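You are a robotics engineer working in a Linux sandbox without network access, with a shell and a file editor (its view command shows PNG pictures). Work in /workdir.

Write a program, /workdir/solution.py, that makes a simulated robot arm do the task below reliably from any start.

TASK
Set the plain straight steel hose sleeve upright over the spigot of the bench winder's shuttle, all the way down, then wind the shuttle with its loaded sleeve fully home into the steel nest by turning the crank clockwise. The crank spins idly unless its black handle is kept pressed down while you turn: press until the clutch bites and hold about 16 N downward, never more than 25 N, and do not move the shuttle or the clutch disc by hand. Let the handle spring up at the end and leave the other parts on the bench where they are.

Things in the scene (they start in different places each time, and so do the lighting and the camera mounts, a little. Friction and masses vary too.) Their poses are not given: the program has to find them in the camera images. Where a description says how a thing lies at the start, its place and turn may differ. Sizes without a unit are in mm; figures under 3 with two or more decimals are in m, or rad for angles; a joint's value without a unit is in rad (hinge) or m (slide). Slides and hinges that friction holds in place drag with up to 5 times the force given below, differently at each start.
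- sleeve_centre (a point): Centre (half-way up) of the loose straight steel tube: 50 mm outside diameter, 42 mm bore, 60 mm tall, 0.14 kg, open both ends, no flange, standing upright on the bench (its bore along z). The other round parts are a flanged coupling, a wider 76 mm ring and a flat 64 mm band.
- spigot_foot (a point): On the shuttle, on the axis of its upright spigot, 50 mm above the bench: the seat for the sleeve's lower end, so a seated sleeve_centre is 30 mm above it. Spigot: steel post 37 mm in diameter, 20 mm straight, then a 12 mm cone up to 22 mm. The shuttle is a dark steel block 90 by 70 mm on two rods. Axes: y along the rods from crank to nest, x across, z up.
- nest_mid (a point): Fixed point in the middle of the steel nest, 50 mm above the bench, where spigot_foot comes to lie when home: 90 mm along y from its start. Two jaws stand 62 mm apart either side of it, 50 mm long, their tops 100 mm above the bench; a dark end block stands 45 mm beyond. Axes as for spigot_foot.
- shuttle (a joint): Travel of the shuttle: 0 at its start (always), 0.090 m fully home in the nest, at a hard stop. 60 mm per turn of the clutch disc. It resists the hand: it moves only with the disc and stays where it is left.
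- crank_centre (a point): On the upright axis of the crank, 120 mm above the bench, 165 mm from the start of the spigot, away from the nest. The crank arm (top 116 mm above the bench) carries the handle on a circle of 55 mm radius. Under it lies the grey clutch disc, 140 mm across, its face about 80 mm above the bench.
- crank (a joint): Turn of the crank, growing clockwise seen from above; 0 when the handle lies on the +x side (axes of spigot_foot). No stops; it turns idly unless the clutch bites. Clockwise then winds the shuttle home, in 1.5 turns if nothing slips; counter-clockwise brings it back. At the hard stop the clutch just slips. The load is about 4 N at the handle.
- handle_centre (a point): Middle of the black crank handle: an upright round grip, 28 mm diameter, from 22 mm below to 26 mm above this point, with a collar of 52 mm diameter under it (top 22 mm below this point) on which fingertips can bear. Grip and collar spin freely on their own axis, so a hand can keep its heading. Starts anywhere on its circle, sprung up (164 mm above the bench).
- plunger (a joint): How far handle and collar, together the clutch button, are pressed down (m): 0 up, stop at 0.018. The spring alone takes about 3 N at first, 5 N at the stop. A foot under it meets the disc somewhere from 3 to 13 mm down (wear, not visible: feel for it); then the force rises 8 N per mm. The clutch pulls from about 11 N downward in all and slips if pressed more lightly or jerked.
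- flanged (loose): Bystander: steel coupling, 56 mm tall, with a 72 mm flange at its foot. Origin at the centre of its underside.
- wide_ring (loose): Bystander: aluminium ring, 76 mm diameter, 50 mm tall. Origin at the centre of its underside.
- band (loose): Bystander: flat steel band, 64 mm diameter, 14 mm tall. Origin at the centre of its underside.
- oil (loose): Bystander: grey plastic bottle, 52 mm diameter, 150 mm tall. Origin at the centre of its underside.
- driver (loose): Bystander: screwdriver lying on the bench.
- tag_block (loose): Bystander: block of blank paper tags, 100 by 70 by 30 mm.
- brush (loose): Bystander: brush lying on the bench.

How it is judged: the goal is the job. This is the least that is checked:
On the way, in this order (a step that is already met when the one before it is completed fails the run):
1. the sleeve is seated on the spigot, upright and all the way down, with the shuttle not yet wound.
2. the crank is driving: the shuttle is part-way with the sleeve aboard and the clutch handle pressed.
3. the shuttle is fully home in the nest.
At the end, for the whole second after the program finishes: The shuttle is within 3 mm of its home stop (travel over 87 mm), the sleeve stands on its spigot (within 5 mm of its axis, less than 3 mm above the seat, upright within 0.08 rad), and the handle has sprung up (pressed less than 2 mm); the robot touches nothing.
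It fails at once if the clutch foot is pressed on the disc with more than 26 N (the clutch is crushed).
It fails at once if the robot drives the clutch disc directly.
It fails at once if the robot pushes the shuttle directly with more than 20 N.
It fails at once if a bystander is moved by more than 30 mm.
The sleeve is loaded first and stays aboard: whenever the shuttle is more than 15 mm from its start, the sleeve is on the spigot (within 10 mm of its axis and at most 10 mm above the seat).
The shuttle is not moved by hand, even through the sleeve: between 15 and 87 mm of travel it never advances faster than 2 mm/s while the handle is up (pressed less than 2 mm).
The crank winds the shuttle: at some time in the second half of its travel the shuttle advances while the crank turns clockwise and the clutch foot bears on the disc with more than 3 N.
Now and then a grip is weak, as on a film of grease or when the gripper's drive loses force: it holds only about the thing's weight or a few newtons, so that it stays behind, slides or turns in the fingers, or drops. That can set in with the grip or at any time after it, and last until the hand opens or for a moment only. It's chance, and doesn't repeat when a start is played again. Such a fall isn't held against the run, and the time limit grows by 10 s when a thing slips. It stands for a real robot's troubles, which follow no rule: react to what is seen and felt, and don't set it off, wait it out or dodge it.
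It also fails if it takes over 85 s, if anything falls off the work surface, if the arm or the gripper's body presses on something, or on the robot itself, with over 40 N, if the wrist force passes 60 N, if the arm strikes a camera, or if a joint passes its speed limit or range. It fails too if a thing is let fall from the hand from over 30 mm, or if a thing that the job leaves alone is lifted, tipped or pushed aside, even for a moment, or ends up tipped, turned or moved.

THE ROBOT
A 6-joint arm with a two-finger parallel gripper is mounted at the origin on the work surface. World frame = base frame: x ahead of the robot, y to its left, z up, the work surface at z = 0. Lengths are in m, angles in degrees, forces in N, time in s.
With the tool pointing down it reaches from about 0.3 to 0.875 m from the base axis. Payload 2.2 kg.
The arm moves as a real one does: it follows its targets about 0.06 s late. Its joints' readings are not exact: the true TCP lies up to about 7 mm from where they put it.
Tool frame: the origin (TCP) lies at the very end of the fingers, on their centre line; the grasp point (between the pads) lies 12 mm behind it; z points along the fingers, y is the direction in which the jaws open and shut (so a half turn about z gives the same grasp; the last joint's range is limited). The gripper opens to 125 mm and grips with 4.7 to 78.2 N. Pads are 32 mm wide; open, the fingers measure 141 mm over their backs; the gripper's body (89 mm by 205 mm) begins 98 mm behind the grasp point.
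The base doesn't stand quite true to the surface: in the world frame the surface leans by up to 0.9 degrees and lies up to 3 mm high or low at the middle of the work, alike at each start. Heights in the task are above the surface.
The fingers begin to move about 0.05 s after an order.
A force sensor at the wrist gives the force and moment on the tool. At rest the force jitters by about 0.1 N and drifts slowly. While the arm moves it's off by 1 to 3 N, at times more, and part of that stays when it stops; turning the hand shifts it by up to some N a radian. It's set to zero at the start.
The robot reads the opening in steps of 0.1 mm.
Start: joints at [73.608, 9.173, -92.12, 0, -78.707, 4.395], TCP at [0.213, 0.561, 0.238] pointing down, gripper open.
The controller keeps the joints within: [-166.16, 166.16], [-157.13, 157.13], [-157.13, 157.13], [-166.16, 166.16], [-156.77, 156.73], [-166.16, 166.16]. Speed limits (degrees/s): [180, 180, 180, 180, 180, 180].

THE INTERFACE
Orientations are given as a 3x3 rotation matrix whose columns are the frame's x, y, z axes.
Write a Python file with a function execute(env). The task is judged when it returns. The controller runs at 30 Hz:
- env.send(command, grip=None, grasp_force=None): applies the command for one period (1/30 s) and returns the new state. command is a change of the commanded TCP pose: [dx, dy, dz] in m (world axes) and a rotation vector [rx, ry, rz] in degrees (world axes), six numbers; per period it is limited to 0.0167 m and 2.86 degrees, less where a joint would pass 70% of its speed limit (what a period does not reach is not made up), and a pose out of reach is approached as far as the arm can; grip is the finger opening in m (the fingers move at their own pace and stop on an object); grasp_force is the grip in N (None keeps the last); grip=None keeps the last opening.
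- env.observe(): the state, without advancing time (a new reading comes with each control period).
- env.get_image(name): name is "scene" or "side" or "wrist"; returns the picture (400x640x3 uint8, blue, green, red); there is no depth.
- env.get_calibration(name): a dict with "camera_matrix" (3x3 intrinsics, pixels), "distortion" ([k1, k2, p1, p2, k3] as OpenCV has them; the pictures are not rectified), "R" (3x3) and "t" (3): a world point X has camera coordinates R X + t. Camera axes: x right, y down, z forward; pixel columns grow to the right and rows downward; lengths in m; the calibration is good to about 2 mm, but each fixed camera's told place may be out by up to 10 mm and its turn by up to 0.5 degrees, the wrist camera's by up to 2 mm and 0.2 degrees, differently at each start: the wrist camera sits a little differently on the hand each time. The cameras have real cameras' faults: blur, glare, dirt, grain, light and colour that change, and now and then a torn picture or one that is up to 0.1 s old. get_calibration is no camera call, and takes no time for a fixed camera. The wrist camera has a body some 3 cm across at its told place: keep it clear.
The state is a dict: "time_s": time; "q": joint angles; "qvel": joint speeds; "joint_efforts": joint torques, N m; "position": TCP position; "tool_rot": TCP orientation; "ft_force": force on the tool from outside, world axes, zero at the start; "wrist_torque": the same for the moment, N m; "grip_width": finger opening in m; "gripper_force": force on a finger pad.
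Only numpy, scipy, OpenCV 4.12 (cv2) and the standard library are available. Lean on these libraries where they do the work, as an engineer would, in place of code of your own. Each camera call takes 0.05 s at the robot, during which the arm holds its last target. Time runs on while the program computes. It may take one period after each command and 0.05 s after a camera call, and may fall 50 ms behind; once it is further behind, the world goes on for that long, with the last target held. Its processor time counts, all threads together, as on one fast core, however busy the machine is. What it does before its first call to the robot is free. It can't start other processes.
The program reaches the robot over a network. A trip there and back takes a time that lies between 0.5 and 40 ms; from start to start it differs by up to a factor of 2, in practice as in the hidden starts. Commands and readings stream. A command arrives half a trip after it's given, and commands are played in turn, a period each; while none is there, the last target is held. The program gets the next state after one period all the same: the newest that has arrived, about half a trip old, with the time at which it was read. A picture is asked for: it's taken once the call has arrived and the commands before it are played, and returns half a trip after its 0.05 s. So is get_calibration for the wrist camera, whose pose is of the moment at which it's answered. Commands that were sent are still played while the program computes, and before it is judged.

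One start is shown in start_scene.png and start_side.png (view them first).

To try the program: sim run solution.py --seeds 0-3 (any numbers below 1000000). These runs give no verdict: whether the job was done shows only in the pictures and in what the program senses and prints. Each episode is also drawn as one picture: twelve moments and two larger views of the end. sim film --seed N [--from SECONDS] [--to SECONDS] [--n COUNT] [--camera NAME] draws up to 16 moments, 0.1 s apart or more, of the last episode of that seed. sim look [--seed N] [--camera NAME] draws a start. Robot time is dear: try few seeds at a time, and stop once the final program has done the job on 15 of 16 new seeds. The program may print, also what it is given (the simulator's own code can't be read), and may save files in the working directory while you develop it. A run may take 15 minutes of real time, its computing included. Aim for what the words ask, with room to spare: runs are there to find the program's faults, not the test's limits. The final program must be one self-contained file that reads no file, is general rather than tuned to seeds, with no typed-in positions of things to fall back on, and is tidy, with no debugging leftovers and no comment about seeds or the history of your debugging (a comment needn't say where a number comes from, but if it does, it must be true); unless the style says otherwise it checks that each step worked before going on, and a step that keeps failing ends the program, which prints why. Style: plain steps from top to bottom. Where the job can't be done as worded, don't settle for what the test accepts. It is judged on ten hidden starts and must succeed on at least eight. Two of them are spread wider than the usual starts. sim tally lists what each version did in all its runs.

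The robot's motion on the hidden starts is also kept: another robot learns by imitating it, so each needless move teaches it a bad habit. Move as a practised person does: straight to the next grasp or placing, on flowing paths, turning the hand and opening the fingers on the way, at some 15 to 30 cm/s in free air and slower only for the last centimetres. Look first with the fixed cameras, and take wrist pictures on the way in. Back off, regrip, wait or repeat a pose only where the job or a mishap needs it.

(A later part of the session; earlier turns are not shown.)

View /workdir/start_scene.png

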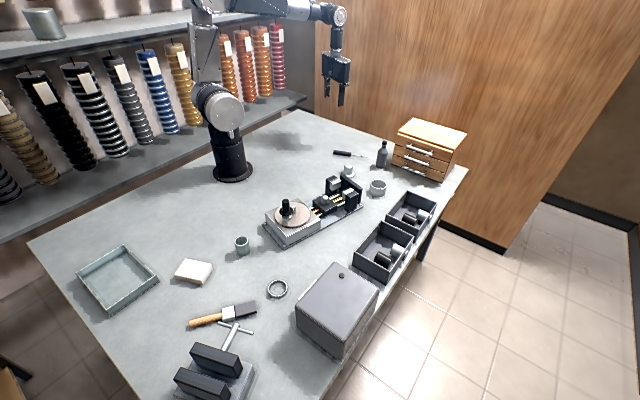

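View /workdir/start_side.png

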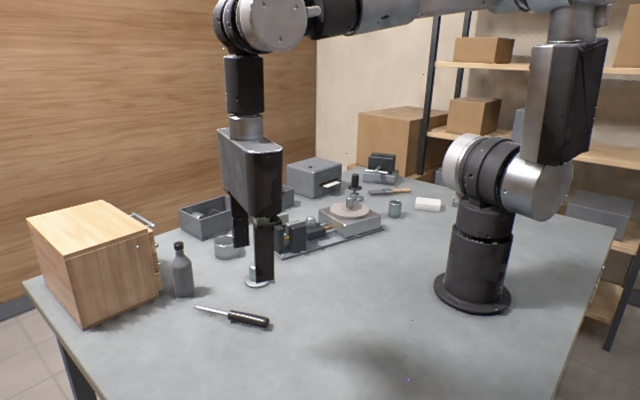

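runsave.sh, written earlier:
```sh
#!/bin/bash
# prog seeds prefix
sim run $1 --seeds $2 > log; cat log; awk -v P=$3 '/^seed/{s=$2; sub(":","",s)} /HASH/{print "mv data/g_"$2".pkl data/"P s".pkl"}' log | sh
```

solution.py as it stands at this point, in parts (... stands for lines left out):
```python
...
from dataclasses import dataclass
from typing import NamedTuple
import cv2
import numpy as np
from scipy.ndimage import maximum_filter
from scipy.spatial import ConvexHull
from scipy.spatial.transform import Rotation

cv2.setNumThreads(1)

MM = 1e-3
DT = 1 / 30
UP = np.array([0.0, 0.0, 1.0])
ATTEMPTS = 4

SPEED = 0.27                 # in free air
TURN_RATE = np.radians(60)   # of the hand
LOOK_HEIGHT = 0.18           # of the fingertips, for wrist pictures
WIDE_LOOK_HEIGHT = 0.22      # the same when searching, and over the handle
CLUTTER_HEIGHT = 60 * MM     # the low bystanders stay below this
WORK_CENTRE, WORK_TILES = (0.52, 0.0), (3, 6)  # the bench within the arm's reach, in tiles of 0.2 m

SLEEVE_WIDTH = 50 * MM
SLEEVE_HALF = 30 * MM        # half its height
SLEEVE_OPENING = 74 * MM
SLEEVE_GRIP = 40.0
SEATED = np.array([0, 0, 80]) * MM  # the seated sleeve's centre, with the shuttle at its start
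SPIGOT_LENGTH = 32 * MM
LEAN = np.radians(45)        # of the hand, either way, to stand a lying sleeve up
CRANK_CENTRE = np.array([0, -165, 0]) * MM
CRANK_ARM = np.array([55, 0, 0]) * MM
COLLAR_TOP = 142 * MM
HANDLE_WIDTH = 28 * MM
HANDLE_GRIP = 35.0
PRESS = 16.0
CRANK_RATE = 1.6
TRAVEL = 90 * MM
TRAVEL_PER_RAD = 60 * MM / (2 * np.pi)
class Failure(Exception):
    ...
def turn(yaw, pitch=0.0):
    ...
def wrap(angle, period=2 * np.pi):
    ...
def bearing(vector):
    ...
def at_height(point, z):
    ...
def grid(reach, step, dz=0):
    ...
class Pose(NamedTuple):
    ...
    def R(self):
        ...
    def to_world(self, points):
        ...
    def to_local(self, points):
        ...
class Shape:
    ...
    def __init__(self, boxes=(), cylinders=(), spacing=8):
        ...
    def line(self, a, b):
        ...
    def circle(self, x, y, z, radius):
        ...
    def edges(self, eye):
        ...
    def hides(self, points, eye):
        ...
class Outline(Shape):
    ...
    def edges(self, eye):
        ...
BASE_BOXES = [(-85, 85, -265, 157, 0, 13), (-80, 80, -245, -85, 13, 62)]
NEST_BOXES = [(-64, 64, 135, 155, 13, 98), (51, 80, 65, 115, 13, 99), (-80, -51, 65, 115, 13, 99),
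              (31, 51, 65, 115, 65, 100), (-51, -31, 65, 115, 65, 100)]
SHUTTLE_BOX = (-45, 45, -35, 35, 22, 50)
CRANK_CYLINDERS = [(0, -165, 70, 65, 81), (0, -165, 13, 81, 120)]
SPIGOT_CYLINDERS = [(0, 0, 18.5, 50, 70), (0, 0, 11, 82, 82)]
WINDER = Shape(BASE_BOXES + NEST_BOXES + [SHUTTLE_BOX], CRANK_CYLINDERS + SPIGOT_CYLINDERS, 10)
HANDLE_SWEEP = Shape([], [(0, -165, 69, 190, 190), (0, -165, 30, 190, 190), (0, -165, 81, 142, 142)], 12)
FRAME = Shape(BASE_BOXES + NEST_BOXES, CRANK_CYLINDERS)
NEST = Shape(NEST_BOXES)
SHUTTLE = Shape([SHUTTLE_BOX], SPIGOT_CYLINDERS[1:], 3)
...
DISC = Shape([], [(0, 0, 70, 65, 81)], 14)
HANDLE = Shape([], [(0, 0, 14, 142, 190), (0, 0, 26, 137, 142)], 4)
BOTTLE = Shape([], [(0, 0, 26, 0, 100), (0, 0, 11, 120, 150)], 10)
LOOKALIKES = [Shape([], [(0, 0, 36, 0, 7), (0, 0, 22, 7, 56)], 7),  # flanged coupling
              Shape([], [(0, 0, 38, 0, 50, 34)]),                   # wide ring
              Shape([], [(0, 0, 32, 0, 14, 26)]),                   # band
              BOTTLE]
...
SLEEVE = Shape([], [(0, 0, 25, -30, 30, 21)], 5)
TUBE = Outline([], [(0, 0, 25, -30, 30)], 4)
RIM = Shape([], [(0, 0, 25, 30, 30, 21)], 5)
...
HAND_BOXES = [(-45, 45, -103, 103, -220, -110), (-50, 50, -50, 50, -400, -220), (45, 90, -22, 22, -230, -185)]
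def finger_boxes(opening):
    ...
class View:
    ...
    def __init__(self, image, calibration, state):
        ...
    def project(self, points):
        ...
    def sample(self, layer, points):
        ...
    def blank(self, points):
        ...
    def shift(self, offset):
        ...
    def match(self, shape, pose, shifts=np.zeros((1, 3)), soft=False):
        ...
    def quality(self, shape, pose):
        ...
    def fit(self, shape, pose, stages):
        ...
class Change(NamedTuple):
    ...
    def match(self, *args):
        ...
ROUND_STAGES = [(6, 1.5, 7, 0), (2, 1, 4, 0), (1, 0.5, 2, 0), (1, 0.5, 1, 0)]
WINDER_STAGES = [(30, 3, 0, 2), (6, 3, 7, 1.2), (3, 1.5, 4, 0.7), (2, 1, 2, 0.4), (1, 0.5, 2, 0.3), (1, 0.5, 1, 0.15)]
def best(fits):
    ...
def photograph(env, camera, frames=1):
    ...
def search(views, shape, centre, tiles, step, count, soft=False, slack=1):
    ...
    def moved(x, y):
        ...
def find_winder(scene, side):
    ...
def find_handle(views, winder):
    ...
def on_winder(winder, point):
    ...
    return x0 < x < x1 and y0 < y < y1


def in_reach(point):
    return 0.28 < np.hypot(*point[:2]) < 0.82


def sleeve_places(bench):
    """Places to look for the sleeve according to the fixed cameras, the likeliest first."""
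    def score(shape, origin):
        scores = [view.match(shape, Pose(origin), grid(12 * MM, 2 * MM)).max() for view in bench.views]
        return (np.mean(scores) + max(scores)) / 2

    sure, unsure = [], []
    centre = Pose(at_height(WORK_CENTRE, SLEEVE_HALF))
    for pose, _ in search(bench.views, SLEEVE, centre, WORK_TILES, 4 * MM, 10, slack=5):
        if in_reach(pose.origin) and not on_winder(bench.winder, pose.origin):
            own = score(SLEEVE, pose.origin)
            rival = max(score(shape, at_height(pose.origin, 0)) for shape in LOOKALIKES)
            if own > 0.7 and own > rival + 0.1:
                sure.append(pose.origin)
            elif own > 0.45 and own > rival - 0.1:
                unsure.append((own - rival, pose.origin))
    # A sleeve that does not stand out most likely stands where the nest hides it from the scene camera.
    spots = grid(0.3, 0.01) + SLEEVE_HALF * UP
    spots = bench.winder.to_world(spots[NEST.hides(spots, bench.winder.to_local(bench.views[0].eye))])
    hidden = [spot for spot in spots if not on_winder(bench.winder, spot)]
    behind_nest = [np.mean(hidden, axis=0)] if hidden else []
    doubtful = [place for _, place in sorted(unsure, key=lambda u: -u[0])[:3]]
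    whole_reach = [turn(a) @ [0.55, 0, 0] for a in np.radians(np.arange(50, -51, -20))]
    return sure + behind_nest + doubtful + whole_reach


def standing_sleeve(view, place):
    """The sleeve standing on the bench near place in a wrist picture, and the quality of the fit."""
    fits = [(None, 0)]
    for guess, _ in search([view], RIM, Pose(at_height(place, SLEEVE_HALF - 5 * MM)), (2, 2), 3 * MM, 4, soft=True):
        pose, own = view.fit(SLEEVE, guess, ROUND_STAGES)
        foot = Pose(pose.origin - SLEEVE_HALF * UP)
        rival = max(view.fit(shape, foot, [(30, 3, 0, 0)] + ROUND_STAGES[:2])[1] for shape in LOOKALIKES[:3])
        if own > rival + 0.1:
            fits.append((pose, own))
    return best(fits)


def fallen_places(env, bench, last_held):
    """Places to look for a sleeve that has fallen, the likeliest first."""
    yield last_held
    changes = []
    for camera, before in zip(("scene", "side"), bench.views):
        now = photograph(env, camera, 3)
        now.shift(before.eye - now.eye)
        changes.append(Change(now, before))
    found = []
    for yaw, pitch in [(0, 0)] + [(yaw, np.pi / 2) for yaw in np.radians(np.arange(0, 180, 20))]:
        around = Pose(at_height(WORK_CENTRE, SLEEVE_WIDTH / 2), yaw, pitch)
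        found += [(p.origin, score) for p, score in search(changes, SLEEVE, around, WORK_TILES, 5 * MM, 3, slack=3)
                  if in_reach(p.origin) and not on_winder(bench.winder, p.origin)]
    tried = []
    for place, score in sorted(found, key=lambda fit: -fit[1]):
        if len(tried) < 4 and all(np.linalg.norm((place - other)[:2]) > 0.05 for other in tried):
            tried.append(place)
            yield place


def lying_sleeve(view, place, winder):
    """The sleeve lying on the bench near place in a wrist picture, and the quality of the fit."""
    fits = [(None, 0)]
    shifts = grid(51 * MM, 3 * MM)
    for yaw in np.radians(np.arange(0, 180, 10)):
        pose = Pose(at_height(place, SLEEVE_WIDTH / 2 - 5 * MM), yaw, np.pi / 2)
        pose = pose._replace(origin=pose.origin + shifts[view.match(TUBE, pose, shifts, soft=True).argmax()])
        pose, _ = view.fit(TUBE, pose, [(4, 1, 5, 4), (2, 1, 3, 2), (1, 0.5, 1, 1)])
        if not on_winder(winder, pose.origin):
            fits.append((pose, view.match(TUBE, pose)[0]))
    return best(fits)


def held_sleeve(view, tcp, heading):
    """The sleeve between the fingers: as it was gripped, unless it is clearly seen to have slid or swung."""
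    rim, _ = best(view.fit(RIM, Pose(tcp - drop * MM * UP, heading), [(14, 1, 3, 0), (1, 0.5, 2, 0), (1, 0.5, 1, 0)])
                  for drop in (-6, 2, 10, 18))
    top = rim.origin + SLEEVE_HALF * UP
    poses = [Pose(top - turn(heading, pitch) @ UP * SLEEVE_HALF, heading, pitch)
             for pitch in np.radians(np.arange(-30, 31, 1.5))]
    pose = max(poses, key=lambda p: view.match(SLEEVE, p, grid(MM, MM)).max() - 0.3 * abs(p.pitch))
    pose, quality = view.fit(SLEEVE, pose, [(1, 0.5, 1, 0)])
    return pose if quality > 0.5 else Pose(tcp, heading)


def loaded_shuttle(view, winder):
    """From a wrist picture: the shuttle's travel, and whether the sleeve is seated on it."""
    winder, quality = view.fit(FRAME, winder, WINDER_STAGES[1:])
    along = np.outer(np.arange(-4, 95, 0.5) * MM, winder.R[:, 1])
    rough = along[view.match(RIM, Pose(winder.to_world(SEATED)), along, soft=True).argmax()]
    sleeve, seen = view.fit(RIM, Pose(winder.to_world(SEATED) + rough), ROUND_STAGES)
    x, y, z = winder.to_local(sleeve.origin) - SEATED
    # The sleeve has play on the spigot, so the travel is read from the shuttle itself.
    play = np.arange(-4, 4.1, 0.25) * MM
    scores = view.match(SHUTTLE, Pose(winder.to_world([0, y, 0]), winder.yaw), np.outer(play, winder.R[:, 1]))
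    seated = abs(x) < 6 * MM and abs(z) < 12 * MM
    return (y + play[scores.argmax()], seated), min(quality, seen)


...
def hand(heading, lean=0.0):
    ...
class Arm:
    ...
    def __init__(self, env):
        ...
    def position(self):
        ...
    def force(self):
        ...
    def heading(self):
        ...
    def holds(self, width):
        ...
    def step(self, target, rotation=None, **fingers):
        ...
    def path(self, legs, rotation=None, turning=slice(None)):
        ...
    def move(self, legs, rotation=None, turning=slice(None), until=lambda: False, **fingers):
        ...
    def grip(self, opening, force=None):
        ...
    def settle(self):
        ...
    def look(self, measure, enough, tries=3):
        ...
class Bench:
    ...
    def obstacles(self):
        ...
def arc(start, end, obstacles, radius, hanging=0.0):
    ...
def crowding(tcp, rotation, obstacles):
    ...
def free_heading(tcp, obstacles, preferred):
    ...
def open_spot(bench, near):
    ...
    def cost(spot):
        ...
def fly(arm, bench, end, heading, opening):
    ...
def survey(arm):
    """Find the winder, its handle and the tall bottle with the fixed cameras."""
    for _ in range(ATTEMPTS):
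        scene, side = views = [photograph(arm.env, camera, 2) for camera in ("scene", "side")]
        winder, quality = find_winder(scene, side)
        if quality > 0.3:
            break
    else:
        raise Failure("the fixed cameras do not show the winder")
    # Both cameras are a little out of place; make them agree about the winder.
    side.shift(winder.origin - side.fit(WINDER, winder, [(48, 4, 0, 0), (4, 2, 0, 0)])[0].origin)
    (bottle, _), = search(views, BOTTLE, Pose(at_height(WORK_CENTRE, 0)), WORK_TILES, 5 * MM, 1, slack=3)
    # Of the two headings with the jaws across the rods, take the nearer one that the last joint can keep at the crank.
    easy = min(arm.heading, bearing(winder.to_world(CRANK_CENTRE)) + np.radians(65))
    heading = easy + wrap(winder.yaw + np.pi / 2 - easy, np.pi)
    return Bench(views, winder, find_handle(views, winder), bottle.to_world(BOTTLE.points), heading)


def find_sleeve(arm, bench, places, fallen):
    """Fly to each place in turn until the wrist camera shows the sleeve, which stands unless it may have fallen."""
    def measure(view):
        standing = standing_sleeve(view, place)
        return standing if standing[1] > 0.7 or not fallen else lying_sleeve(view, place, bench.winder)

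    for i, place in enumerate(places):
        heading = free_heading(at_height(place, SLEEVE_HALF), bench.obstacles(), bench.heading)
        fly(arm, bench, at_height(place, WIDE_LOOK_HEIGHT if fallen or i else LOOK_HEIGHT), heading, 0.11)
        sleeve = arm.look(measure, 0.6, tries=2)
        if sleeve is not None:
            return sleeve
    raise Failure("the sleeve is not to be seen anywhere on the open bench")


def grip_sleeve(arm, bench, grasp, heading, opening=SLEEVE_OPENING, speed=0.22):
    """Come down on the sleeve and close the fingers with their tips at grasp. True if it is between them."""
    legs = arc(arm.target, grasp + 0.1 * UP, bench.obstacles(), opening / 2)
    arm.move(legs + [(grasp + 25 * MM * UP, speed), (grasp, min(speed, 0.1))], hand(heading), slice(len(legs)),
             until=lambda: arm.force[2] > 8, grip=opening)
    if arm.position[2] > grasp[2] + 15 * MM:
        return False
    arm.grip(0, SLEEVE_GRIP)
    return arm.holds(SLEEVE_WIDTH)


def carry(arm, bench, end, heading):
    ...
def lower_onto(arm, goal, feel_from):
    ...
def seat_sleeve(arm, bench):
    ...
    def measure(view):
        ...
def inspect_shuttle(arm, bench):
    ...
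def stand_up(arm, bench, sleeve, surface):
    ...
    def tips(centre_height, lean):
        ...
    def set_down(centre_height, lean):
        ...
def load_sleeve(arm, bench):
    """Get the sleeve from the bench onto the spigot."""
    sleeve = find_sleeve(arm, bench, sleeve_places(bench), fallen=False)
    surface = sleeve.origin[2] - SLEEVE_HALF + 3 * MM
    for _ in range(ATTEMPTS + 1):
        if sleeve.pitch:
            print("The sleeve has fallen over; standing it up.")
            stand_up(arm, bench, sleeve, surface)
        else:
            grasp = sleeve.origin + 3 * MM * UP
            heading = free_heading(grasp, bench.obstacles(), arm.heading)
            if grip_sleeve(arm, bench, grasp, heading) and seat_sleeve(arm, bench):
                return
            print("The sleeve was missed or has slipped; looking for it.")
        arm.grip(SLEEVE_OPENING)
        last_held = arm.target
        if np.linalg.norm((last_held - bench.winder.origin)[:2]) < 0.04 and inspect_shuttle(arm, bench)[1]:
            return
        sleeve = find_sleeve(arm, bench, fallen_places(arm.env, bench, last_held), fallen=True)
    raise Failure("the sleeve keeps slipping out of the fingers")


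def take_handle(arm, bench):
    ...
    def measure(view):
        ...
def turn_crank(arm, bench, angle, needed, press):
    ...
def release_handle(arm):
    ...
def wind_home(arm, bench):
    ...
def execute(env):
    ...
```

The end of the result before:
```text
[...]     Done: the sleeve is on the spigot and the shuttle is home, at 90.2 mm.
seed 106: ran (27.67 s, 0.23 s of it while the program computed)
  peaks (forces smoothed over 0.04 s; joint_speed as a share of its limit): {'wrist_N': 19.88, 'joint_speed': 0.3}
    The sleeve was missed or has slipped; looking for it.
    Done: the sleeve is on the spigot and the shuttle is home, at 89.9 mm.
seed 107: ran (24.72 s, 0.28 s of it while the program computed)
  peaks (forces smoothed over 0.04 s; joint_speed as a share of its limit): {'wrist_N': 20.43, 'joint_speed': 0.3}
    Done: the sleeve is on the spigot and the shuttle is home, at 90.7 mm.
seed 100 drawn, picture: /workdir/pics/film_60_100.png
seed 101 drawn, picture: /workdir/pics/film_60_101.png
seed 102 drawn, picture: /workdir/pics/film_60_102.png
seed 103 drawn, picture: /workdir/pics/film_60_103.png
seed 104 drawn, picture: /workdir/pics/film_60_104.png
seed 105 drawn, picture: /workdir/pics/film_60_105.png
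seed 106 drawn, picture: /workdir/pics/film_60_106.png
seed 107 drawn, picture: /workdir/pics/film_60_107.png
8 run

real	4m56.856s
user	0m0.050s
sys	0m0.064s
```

```bash
cd /workdir; cp pics/film_60_103.png pics/keep103.png; cat work.py tail.py > dev.py; ./runsave.sh dev.py 103 r | cut -c1-150 | head -40; python3 - <<'E'
import pickle,cv2,numpy as np
sh,log=pickle.load(open('data/r103.pkl','rb'))
W=[x for x in sh if x[0]=='wrist']
T=[sh[0][1],sh[2][1]]+[w[1] for w in W[::3]][:7]
while len(T)%3: T.append(T[0]*0)
cv2.imwrite('pics/t.png',np.vstack([np.hstack(T[i:i+3]) for i in range(0,len(T),3)]))
E
```

View /workdir/pics/t.png

```text
seed 103: ran (23.03 s, 0.26 s of it while the program computed)
  peaks (forces smoothed over 0.04 s; joint_speed as a share of its limit): {'wrist_N': 2.74, 'joint_speed': 0.28}
  printed:
     0.37 winder Pose(origin=array([0.6117, 0.0174, 0.    ]), yaw=np.float64(0.20943951023931956), pitch=0.0) 0.6521340608596802
     0.37 bottle [0.6075 0.4575 0.    ] 0.5719178
     0.52   cand [0.61  0.458] 0.67 0.65
     0.52   cand [0.698 0.338] 0.68 0.77
     0.52   cand [0.654 0.442] 0.6 0.35
     0.52   cand [ 0.51  -0.426] 0.49 0.25
     0.52   cand [ 0.482 -0.394] 0.42 0.65
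     0.52   cand [0.706 0.27 ] 0.49 0.39
     2.87   wrist sleeve [0.6861 0.3536 0.015 ] 0.53 1.11
     2.87   wrist sleeve [0.6325 0.1257 0.017 ] 0.37 0.41
     2.87   wrist sleeve [0.5141 0.1667 0.021 ] 0.27 0.24
     2.87   wrist sleeve [0.5312 0.1419 0.024 ] 0.26 0.33
     2.87 look measure 0.0
     3.06   wrist sleeve [0.6878 0.3539 0.011 ] 0.5 1.08
     3.06   wrist sleeve [0.534 0.145 0.03 ] 0.26 0.34
     3.06   wrist sleeve [0.6314 0.1268 0.021 ] 0.37 0.42
     3.06   wrist sleeve [0.5142 0.1681 0.026 ] 0.25 0.23
     3.06 look measure 0.0
     4.78   wrist sleeve [0.6918 0.373  0.019 ] 0.57 1.19
     4.78   wrist sleeve [0.6015 0.4789 0.037 ] 0.54 0.56
     4.78   wrist sleeve [0.831  0.5612 0.012 ] 0.41 0.37
     4.78   wrist sleeve [0.7258 0.5574 0.026 ] 0.26 0.38
     4.78 look measure 0.0
     4.98   wrist sleeve [0.6944 0.376  0.022 ] 0.58 1.21
     4.98   wrist sleeve [0.6007 0.4785 0.039 ] 0.56 0.58
     4.98   wrist sleeve [0.8264 0.5598 0.011 ] 0.41 0.33
     4.98   wrist sleeve [0.7186 0.5579 0.022 ] 0.26 0.37
     4.98 look measure 0.0
     8.76   wrist sleeve [ 0.6416 -0.3243  0.034 ] 0.72 0.86
     8.76   wrist sleeve [ 0.4768 -0.3807  0.031 ] 0.6 1.2
     8.76   wrist sleeve [ 0.6115 -0.484   0.02  ] 0.2 0.36
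     8.76   wrist sleeve [ 0.3831 -0.4587  0.036 ] 0.25 0.32
     8.76 look measure 0.0
     8.96   wrist sleeve [ 0.6416 -0.3248  0.034 ] 0.73 0.84
     8.96   wrist sleeve [ 0.4723 -0.3772  0.032 ] 0.65 1.19
     8.96   wrist sleeve [ 0.6118 -0.4833  0.024 ] 0.22 0.39
     8.96   wrist sleeve [ 0.3786 -0.4681  0.011 ] 0.23 0.33
```

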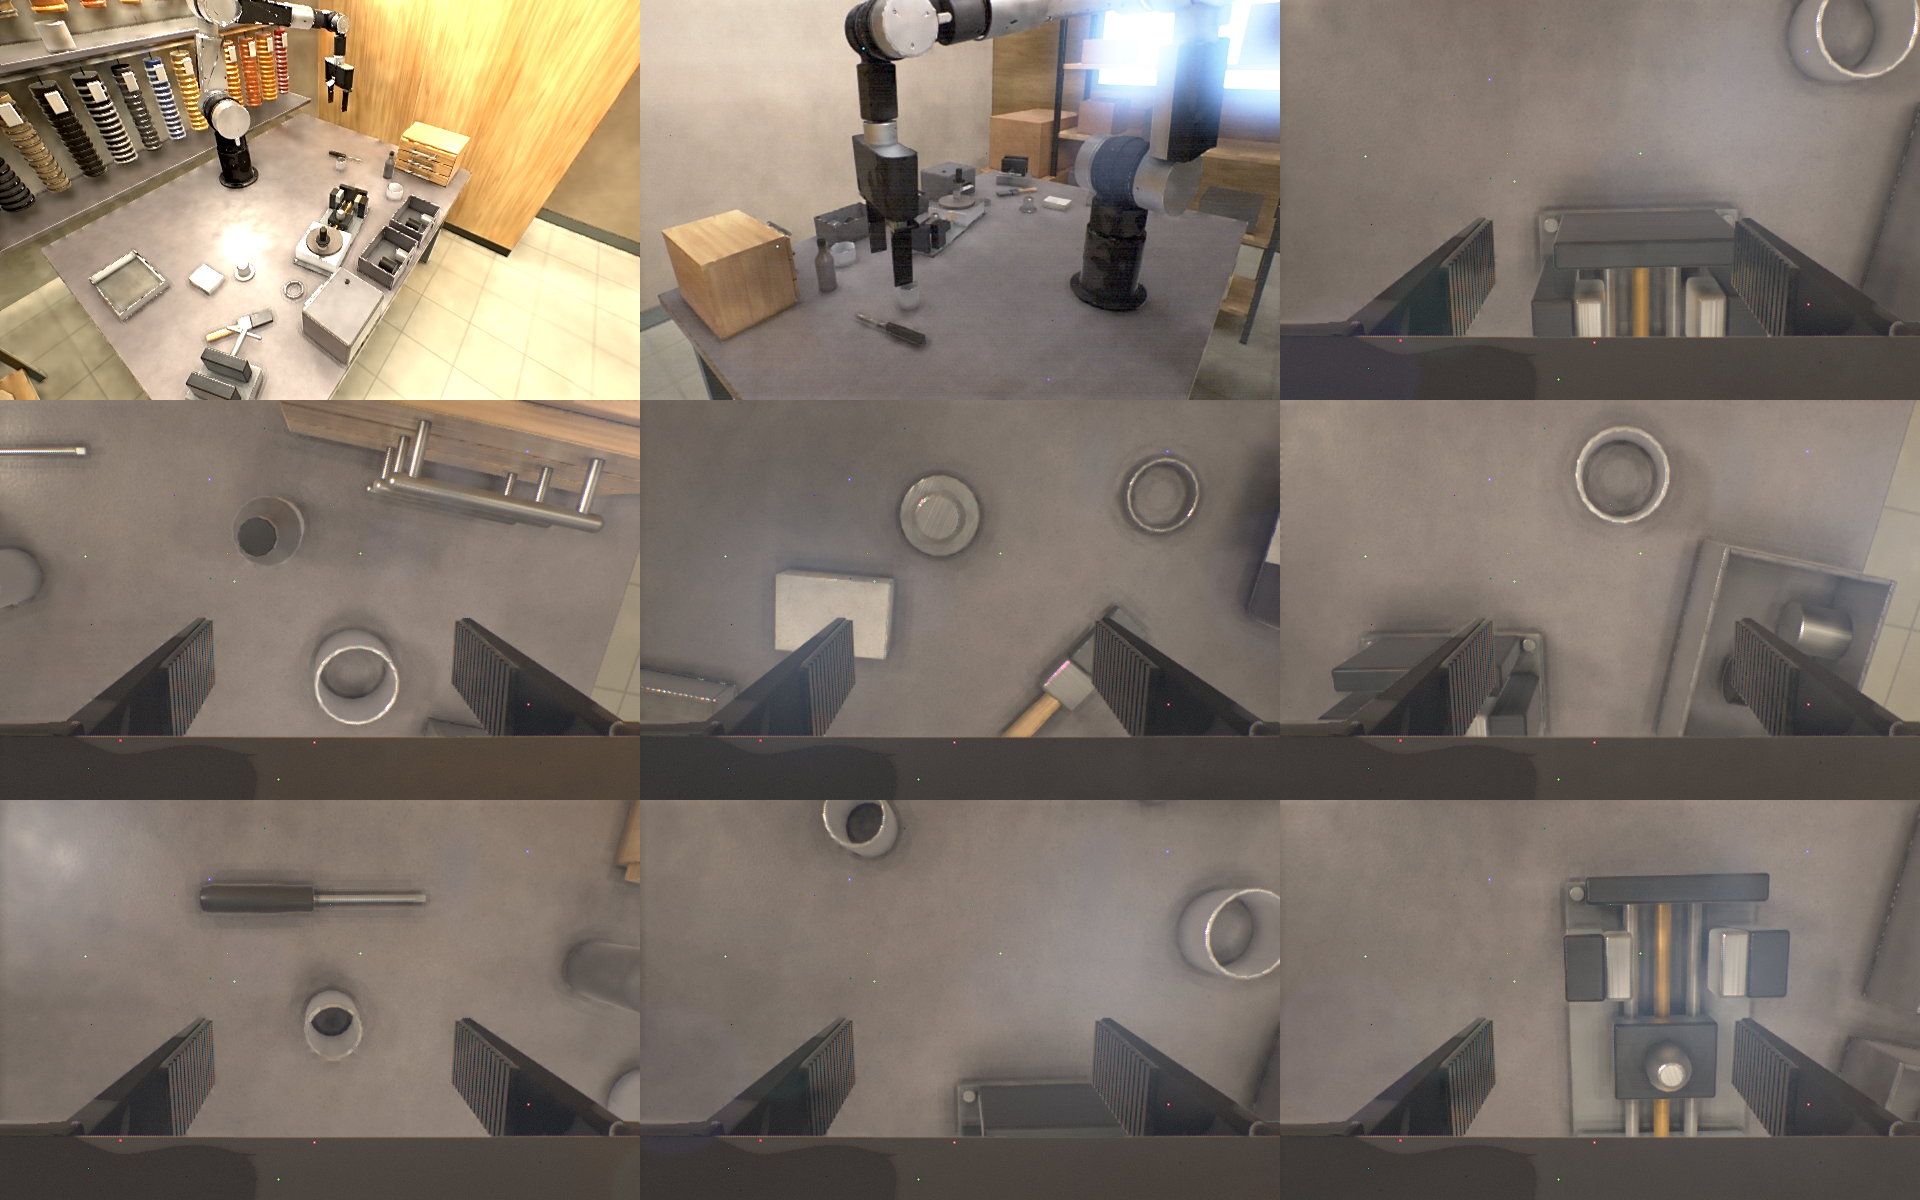

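```bash
cd /workdir; grep -E 'wrist sleeve \[ ?0.(3[7-9]|4[01])[0-9]* +0.4' log; cat > t8.py <<'E'
import work as S, numpy as np, pickle,cv2,glob
np.set_printoptions(precision=3,suppress=True)
sh,log=pickle.load(open('data/r103.pkl','rb'))
W=[x for x in sh if x[0]=='wrist']; w=W[12]; v=S.View(*w[1:4]); S.standing_sleeve(v,w[3]['position'])
for z in (.01,.02,.03):
    g=S.search([v],S.SLEEVE,S.Pose(S.at_height(w[3]['position'],z)),(1,1),.001,1)[0]; print(g, v.quality(S.RIM,g[0]))
im=cv2.resize(w[1][170:280,280:390],None,fx=6,fy=6,interpolation=cv2.INTER_CUBIC); im2=im.copy(); q=g[0]
for u in v.project(q.to_world(S.SLEEVE.edges(q.to_local(v.eye))[0])): cv2.circle(im,tuple(((u-[280,170]+.5)*6).round().astype(int)),2,(0,0,255),-1)
sc=cv2.resize(sh[0][1][135:190,315:370],None,fx=12,fy=12,interpolation=cv2.INTER_CUBIC)
cv2.imwrite('pics/t.png',np.hstack([im,im2,sc]))
E
python3 t8.py
```

View /workdir/pics/t.png

```text
  wrist sleeve [0.37  0.382 0.013] 1.03 0.59
  wrist sleeve [0.558 0.479 0.026] 0.3 0.43
  wrist sleeve [0.264 0.471 0.024] 0.2 0.25
  wrist sleeve [0.357 0.466 0.027] 0.24 0.3
(Pose(origin=array([0.37 , 0.382, 0.01 ]), yaw=0.0, pitch=0.0), np.float32(0.95971334)) 0.8256452679634094
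(Pose(origin=array([0.369, 0.384, 0.02 ]), yaw=0.0, pitch=0.0), np.float32(0.9463914)) 0.8077433705329895
(Pose(origin=array([0.368, 0.386, 0.03 ]), yaw=0.0, pitch=0.0), np.float32(0.7463726)) 0.6219384670257568
```

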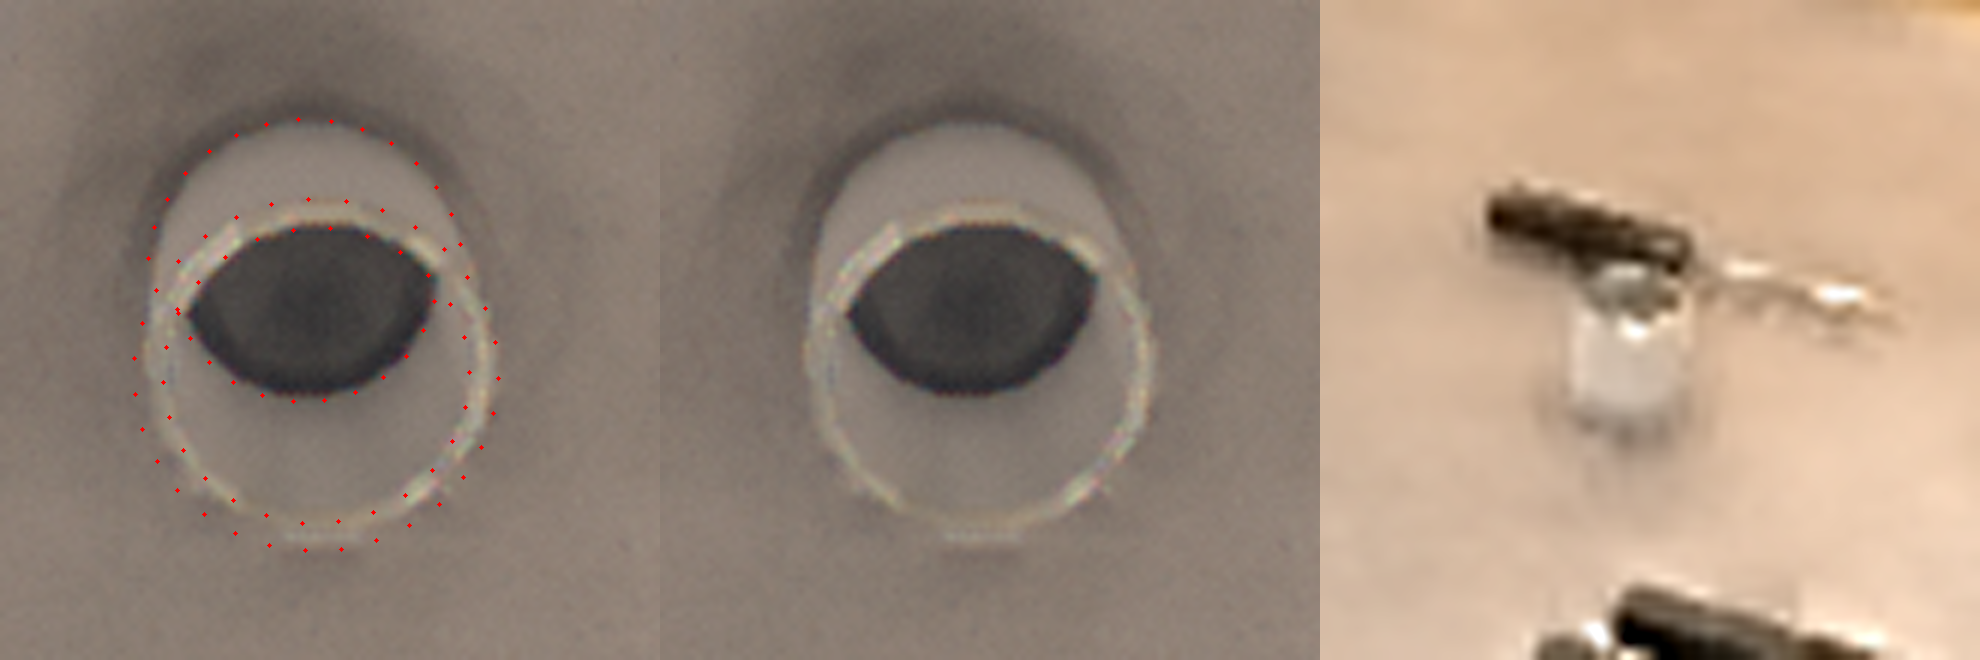

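```bash
cd /workdir; sed -n 40,75p log | cut -c1-120; python3 - <<'E'
import work as S, numpy as np, pickle
np.set_printoptions(precision=3,suppress=True)
sh,log=pickle.load(open('data/r103.pkl','rb'))
W=[x for x in sh if x[0]=='wrist']; w=W[12]; v=S.View(*w[1:4]); print(w[3]['time_s'],w[3]['position'])
pl=S.turn(np.radians(50))@[.55,0,0]
print(S.search([v],S.RIM,S.Pose(S.at_height(pl,.025)),(2,2),.003,8,soft=True))
E
```

```text
     8.96   wrist sleeve [ 0.3786 -0.4681  0.011 ] 0.23 0.33
     8.96 look measure 0.0
    12.18   wrist sleeve [0.6938 0.3478 0.031 ] 0.52 1.27
    12.18   wrist sleeve [0.884  0.2819 0.035 ] 0.25 0.34
    12.18   wrist sleeve [0.6573 0.202  0.034 ] 0.2 0.52
    12.18   wrist sleeve [0.8149 0.2987 0.027 ] 0.27 0.35
    12.18 look measure 0.0
    12.37   wrist sleeve [0.6904 0.351  0.036 ] 0.53 1.09
    12.37   wrist sleeve [0.8845 0.2777 0.034 ] 0.3 0.34
    12.37   wrist sleeve [0.6447 0.1951 0.012 ] 0.25 0.45
    12.37   wrist sleeve [0.8144 0.2997 0.027 ] 0.28 0.33
    12.37 look measure 0.0
    14.32   wrist sleeve [0.3636 0.4001 0.031 ] 0.51 0.54
    14.32   wrist sleeve [0.5564 0.4794 0.029 ] 0.29 0.44
    14.32   wrist sleeve [0.3564 0.4665 0.028 ] 0.24 0.3
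    14.32   wrist sleeve [0.2626 0.4706 0.02  ] 0.19 0.26
    14.32 look measure 0.0
    14.51   wrist sleeve [0.3633 0.3995 0.028 ] 0.49 0.57
    14.51   wrist sleeve [0.563  0.4782 0.015 ] 0.29 0.46
    14.51   wrist sleeve [0.2624 0.4706 0.019 ] 0.23 0.27
    14.51   wrist sleeve [0.3452 0.5191 0.039 ] 0.21 0.25
    14.51 look measure 0.0
    15.76   wrist sleeve [0.6741 0.3607 0.031 ] 0.53 1.0
    15.76   wrist sleeve [0.3804 0.3782 0.033 ] 0.59 0.69
    15.76   wrist sleeve [0.5348 0.1732 0.014 ] 0.31 0.35
    15.76   wrist sleeve [0.5906 0.1877 0.016 ] 0.19 0.23
    15.76 look measure 0.0
    15.95   wrist sleeve [0.674  0.3612 0.031 ] 0.56 1.0
    15.95   wrist sleeve [0.3808 0.378  0.035 ] 0.57 0.69
    15.95   wrist sleeve [0.5335 0.1739 0.016 ] 0.29 0.36
    15.95   wrist sleeve [0.5833 0.4619 0.025 ] 0.43 0.42
    15.95 look measure 0.0
    17.20   wrist sleeve [0.6116 0.0328 0.011 ] 0.46 0.51
    17.20   wrist sleeve [ 0.6152 -0.0134  0.018 ] 0.25 0.52
    17.20   wrist sleeve [ 0.5557 -0.0099  0.024 ] 0.3 0.28
    17.20   wrist sleeve [0.6282 0.1403 0.021 ] 0.26 0.36
14.2833 [0.355 0.421 0.222]
[(Pose(origin=array([0.364, 0.399, 0.025]), yaw=0.0, pitch=0.0), np.float32(0.547239)), (Pose(origin=array([0.553, 0.48 , 0.025]), yaw=0.0, pitch=0.0), np.float32(0.259502)), (Pose(origin=array([0.361, 0.468, 0.025]), yaw=0.0, pitch=0.0), np.float32(0.16201442)), (Pose(origin=array([0.262, 0.471, 0.025]), yaw=0.0, pitch=0.0), np.float32(0.15644398)), (Pose(origin=array([0.349, 0.519, 0.025]), yaw=0.0, pitch=0.0), np.float32(0.13736632)), (Pose(origin=array([0.535, 0.588, 0.025]), yaw=0.0, pitch=0.0), np.float32(0.125328)), (Pose(origin=array([0.394, 0.525, 0.025]), yaw=0.0, pitch=0.0), np.float32(0.12212883)), (Pose(origin=array([0.31 , 0.435, 0.025]), yaw=0.0, pitch=0.0), np.float32(0.11606926))]
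```

```bash
cd /workdir; python3 - <<'E'
s=open('work.py').read()
def rep(a,b):
    global s
    assert s.count(a)==1,(s.count(a),a); s=s.replace(a,b)
def block(start,end,new):
    global s
    a=s.index(start); b=s.index(end,a); s=s[:a]+new+s[b:]
block("def sleeve_places","def standing_sleeve",'''def fixed_views_again(env, bench):
    """New pictures from the fixed cameras, placed like the first ones."""
    views = [photograph(env, camera, 3) for camera in FIXED_CAMERAS]
    for view, first in zip(views, bench.views):
        view.shift(first.eye - view.eye)
    return views


def sleeve_candidates(views, winder):
    """Where the fixed cameras show something like the standing sleeve: the sure places and the doubtful ones."""
    def score(shape, origin):
        scores = [view.match(shape, Pose(origin), grid(12 * MM, 2 * MM)).max() for view in views]
        return (np.mean(scores) + max(scores)) / 2

    sure, doubtful = [], []
    for pose, _ in search(views, SLEEVE, Pose(at_height(WORK_CENTRE, SLEEVE_HALF)), WORK_TILES, 4 * MM, 14, slack=5):
        if in_reach(pose.origin) and not on_winder(winder, pose.origin):
            own = score(SLEEVE, pose.origin)
            rival = max(score(shape, at_height(pose.origin, 0)) for shape in LOOKALIKES)
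            print("  cand", pose.origin[:2], round(own, 2), round(rival, 2))  #DBG
            if own > 0.7 and own > rival + 0.1:
                sure.append(pose.origin)
            elif own > 0.5 and own > rival:
                doubtful.append(pose.origin)
    return sure, doubtful[:3]


def first_lookouts(arm, bench):
    """Points from which to look down for the standing sleeve, the likeliest first."""
    sure, _ = sleeve_candidates(bench.views, bench.winder)
    yield from (at_height(place, LOOK_HEIGHT) for place in sure)
    # The nest hides some bench from the scene camera, and the hand hides the bench on the way there from the other.
    spots = grid(0.3, 0.01) + SLEEVE_HALF * UP
    spots = bench.winder.to_world(spots[NEST.hides(spots, bench.winder.to_local(bench.views[0].eye))])
    hidden = [spot for spot in spots if not on_winder(bench.winder, spot)]
    if hidden:
        middle = np.mean(hidden, axis=0)
        yield at_height(middle + 0.2 * (arm.target - middle), WIDE_LOOK_HEIGHT)
    sure, doubtful = sleeve_candidates(fixed_views_again(arm.env, bench), bench.winder)
    whole_reach = [turn(a) @ [0.55, 0, 0] for a in np.radians(np.arange(50, -51, -20))]
    yield from (at_height(place, WIDE_LOOK_HEIGHT) for place in sure + doubtful + whole_reach)


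def fallen_lookouts(arm, bench):
    """Points from which to look down for a lost sleeve: here, then where the fixed cameras show something new."""
    yield at_height(arm.target, WIDE_LOOK_HEIGHT)
    changes = [Change(*pair) for pair in zip(fixed_views_again(arm.env, bench), bench.views)]
    found = []
    for yaw, pitch in [(0, 0)] + [(yaw, np.pi / 2) for yaw in np.radians(np.arange(0, 180, 20))]:
        around = Pose(at_height(WORK_CENTRE, SLEEVE_WIDTH / 2), yaw, pitch)
        found += [(p.origin, score) for p, score in search(changes, SLEEVE, around, WORK_TILES, 5 * MM, 3, slack=3)
                  if in_reach(p.origin) and not on_winder(bench.winder, p.origin)]
    tried = []
    for place, _ in sorted(found, key=lambda fit: -fit[1]):
        if len(tried) < 4 and all(np.linalg.norm(place - other) > 0.05 for other in tried):
            tried.append(place)
            yield at_height(place, WIDE_LOOK_HEIGHT)


''')
block("def fallen_places","def lying_sleeve","")
rep("pose, own = view.fit(SLEEVE, guess, ROUND_STAGES)","pose, own = view.fit(SLEEVE, guess, [(33, 1.5, 7, 0)] + ROUND_STAGES)")
rep("(2, 2), 3 * MM, 4, soft=True)","(2, 2), 3 * MM, 5, soft=True)")
block("def held_sleeve","def loaded_shuttle",'''def held_sleeve(view, tcp, heading):
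    """The sleeve between the fingers: as it was gripped, unless it is clearly seen to have slid or swung."""
    def rating(fit):
        pose, quality = fit
        return quality - 0.3 * abs(pose.pitch) - 5 * np.linalg.norm(pose.origin - tcp)

    rough = [view.fit(SLEEVE, Pose(tcp - drop * UP, heading, pitch), [(12, 1, 0, 0)])
             for drop in np.arange(-6, 23, 7) * MM for pitch in np.radians(np.arange(-24, 25, 4))]
    fine = [view.fit(SLEEVE, pose, [(1, 0.5, 2, 0), (1, 0.5, 1, 0)]) for pose, _ in sorted(rough, key=rating)[-4:]]
    pose, quality = max(fine, key=rating)
    print("held", (pose.origin - tcp) / MM, np.degrees(pose.pitch), quality)  #DBG
    return pose if quality > 0.5 else Pose(tcp, heading)


''')
block("def find_sleeve","def grip_sleeve",'''def find_sleeve(arm, bench, lookouts, fallen):
    """Fly to each lookout in turn until the wrist camera shows the sleeve, which stands unless it may have fallen."""
    def measure(view):
        standing = standing_sleeve(view, arm.target)
        return standing if standing[1] > 0.7 or not fallen else lying_sleeve(view, arm.target, bench.winder)

    for lookout in lookouts:
        heading = free_heading(at_height(lookout, SLEEVE_HALF), bench.obstacles(), bench.heading)
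        fly(arm, bench, lookout, heading, 0.11)
        sleeve = arm.look(measure, 0.6, tries=2)
        if sleeve is not None:
            return sleeve
    raise Failure("the sleeve is not to be seen anywhere on the open bench")


''')
rep("sleeve_places(bench), fallen=False","first_lookouts(arm, bench), fallen=False")
rep('''        last_held = arm.target
        if np.linalg.norm((last_held - bench''','''        if np.linalg.norm((arm.target - bench''')
rep("fallen_places(arm.env, bench, last_held)","fallen_lookouts(arm, bench)")
rep('for camera in ("scene", "side")]','for camera in FIXED_CAMERAS]')
rep("ATTEMPTS = 4\n",'ATTEMPTS = 4\nFIXED_CAMERAS = ("scene", "side")\n')
open('work.py','w').write(s)
open('solution.py','w').write(''.join(l for l in s.splitlines(True) if '#DBG' not in l))
E
cat > t9.py <<'E'
import work as S, numpy as np, pickle,glob,time
np.set_printoptions(precision=3,suppress=True,linewidth=200)
out=[]; S.print=lambda *a:out.append(a)
for f in sorted(glob.glob('data/[rwdef][0-9]*.pkl')):
    sh,log=pickle.load(open(f,'rb')); W=[x for x in sh if x[0]=='wrist']; line=f[5:-4]+': '; last=-9
    for w in W:
        st=w[3]; v=None
        if st['time_s']-last<.6: continue
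        last=st['time_s']; out.clear()
        if abs(st['grip_width']-.05)<.003:
            v=S.View(*w[1:4]); j=st['tool_rot'][:,1]; t=time.process_time(); S.held_sleeve(v,st['position'],np.arctan2(j[0],-j[1])); th=time.process_time()-t; line+=f" H{out[0][1].round()}p{out[0][2]:.0f} q{out[0][3]:.2f}"
        elif st['grip_width']>.105:
            v=S.View(*w[1:4]); t=time.process_time(); p,q=S.standing_sleeve(v,st['position']); ts=time.process_time()-t
            line+=f" S{q:.2f}"+(f"/{[o[3] for o in out if abs(o[2]-q)<.006][0]:.2f}@{p.origin[:2].round(2)}" if p else "")
    print(line)
print(th,ts)
E
python3 t9.py
```

```text
d10:  S1.05/0.61@[ 0.56 -0.26] S0.00 S1.17/0.71@[ 0.54 -0.33] H[-2. -1.  0.]p0 q0.82
d11:  S1.03/0.67@[ 0.38 -0.26] S0.61/0.42@[0.53 0.15] S0.59/0.43@[0.53 0.15]
d12:  S1.04/0.63@[ 0.47 -0.36] S0.62/0.38@[0.59 0.12] S0.65/0.38@[0.59 0.12]
d13:  S1.06/0.75@[ 0.52 -0.37] S0.00 S0.00 S0.00 S1.27/0.71@[ 0.52 -0.36] H[-0. -1. -2.]p0 q1.01
d14:  S1.00/0.64@[ 0.54 -0.43] S0.00 S0.00
d15:  S0.99/0.62@[ 0.41 -0.47] S0.61/0.45@[0.56 0.06] S0.60/0.45@[0.56 0.06] S0.00 S0.00 S0.00 S0.60/0.49@[0.56 0.06] S0.58/0.45@[0.56 0.06] S0.56/0.44@[0.56 0.06] S0.57/0.45@[0.56 0.06]
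d3:  S1.03/0.68@[ 0.42 -0.27] S0.00 S0.00
d9:  S1.10/0.66@[ 0.39 -0.21] S0.54/0.34@[0.5  0.01] S0.54/0.33@[0.5  0.01]
e11:  S1.03/0.67@[ 0.38 -0.26] S0.00 S0.00 S0.00 S0.00 S0.00 S0.00 S0.00
e15:  S0.98/0.62@[ 0.41 -0.47] S0.61/0.46@[0.56 0.06] S0.58/0.45@[0.56 0.06] S0.00 S1.15/0.71@[ 0.41 -0.47] H[-2.  0. -1.]p0 q0.81
e9:  S1.12/0.64@[ 0.39 -0.21] S0.53/0.38@[0.5 0. ] S0.00 S0.00 S0.00 S0.43/0.33@[0.51 0.01] S0.63/0.35@[0.5  0.01] S0.00 S0.00 S0.00 S0.00
f1:  S0.00 S1.12/0.70@[0.44 0.35] S1.14/0.54@[0.44 0.35] S0.00 S0.00 S0.00 S0.00 S0.00 S0.00
f2:  S0.00 S0.00 S0.00 S0.00 S0.00 S1.10/0.71@[ 0.48 -0.32] S0.00 S0.00 S0.00
f3:  S0.00 S0.00 S0.00 S0.00 S0.38/0.26@[ 0.43 -0.25] S1.17/0.58@[ 0.42 -0.27] S0.00 S0.00 S0.00
f4:  S0.00 S1.05/0.72@[0.5  0.36] S0.00 S0.00 S0.00 S0.00 S0.00 S0.00 S0.00
r0:  S1.13/0.67@[ 0.53 -0.22] S1.13/0.69@[ 0.53 -0.22] H[-0. -1.  1.]p0 q0.79
r1:  S1.08/0.63@[0.44 0.35] H[-2. -2.  0.]p0 q0.78
r103:  S0.00 S0.00 S0.00 S0.00 S1.03/0.59@[0.37 0.38] S1.09/0.70@[0.36 0.39] S0.00 S0.00 S0.00 S0.00
r2:  S1.01/0.64@[ 0.48 -0.32] H[-0. -1.  0.]p0 q0.88
r20:  S1.21/0.62@[0.52 0.28] H[-1. -2.  2.]p0 q0.69
r21:  S1.10/0.68@[ 0.38 -0.4 ] H[-1. -1. -4.]p0 q0.88
r22:  S1.19/0.68@[ 0.36 -0.43] H[-0.  0.  0.]p0 q0.90
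r23:  S1.00/0.68@[0.46 0.4 ] H[ 0. -2. -1.]p0 q0.75
r24:  S1.04/0.74@[0.4  0.29] H[-2. -2.  1.]p0 q0.86
r25:  S1.01/0.63@[ 0.55 -0.27] H[-2.  0. -3.]p0 q0.68
r6:  S1.00/0.60@[0.38 0.42] H[-1. -3.  5.]p0 q0.53
r8:  S1.09/0.76@[0.45 0.39] H[-1. -2.  3.]p0 q0.73
w1:  S1.08/0.64@[0.44 0.35] S0.00 S0.00 S1.22/0.71@[ 0.38 -0.  ] H[-2. -1.  1.]p0 q0.89
w2:  S1.00/0.66@[ 0.48 -0.32] H[ 0. -1.  0.]p0 q0.86
w3:  S1.03/0.70@[ 0.42 -0.27] S1.08/0.70@[ 0.42 -0.27] H[-1. -1. -5.]p0 q1.01
w4:  S0.87/0.63@[0.5  0.36] H[-1. -1. -9.]p0 q0.59
0.2574033220000018 0.27995046399999524
```

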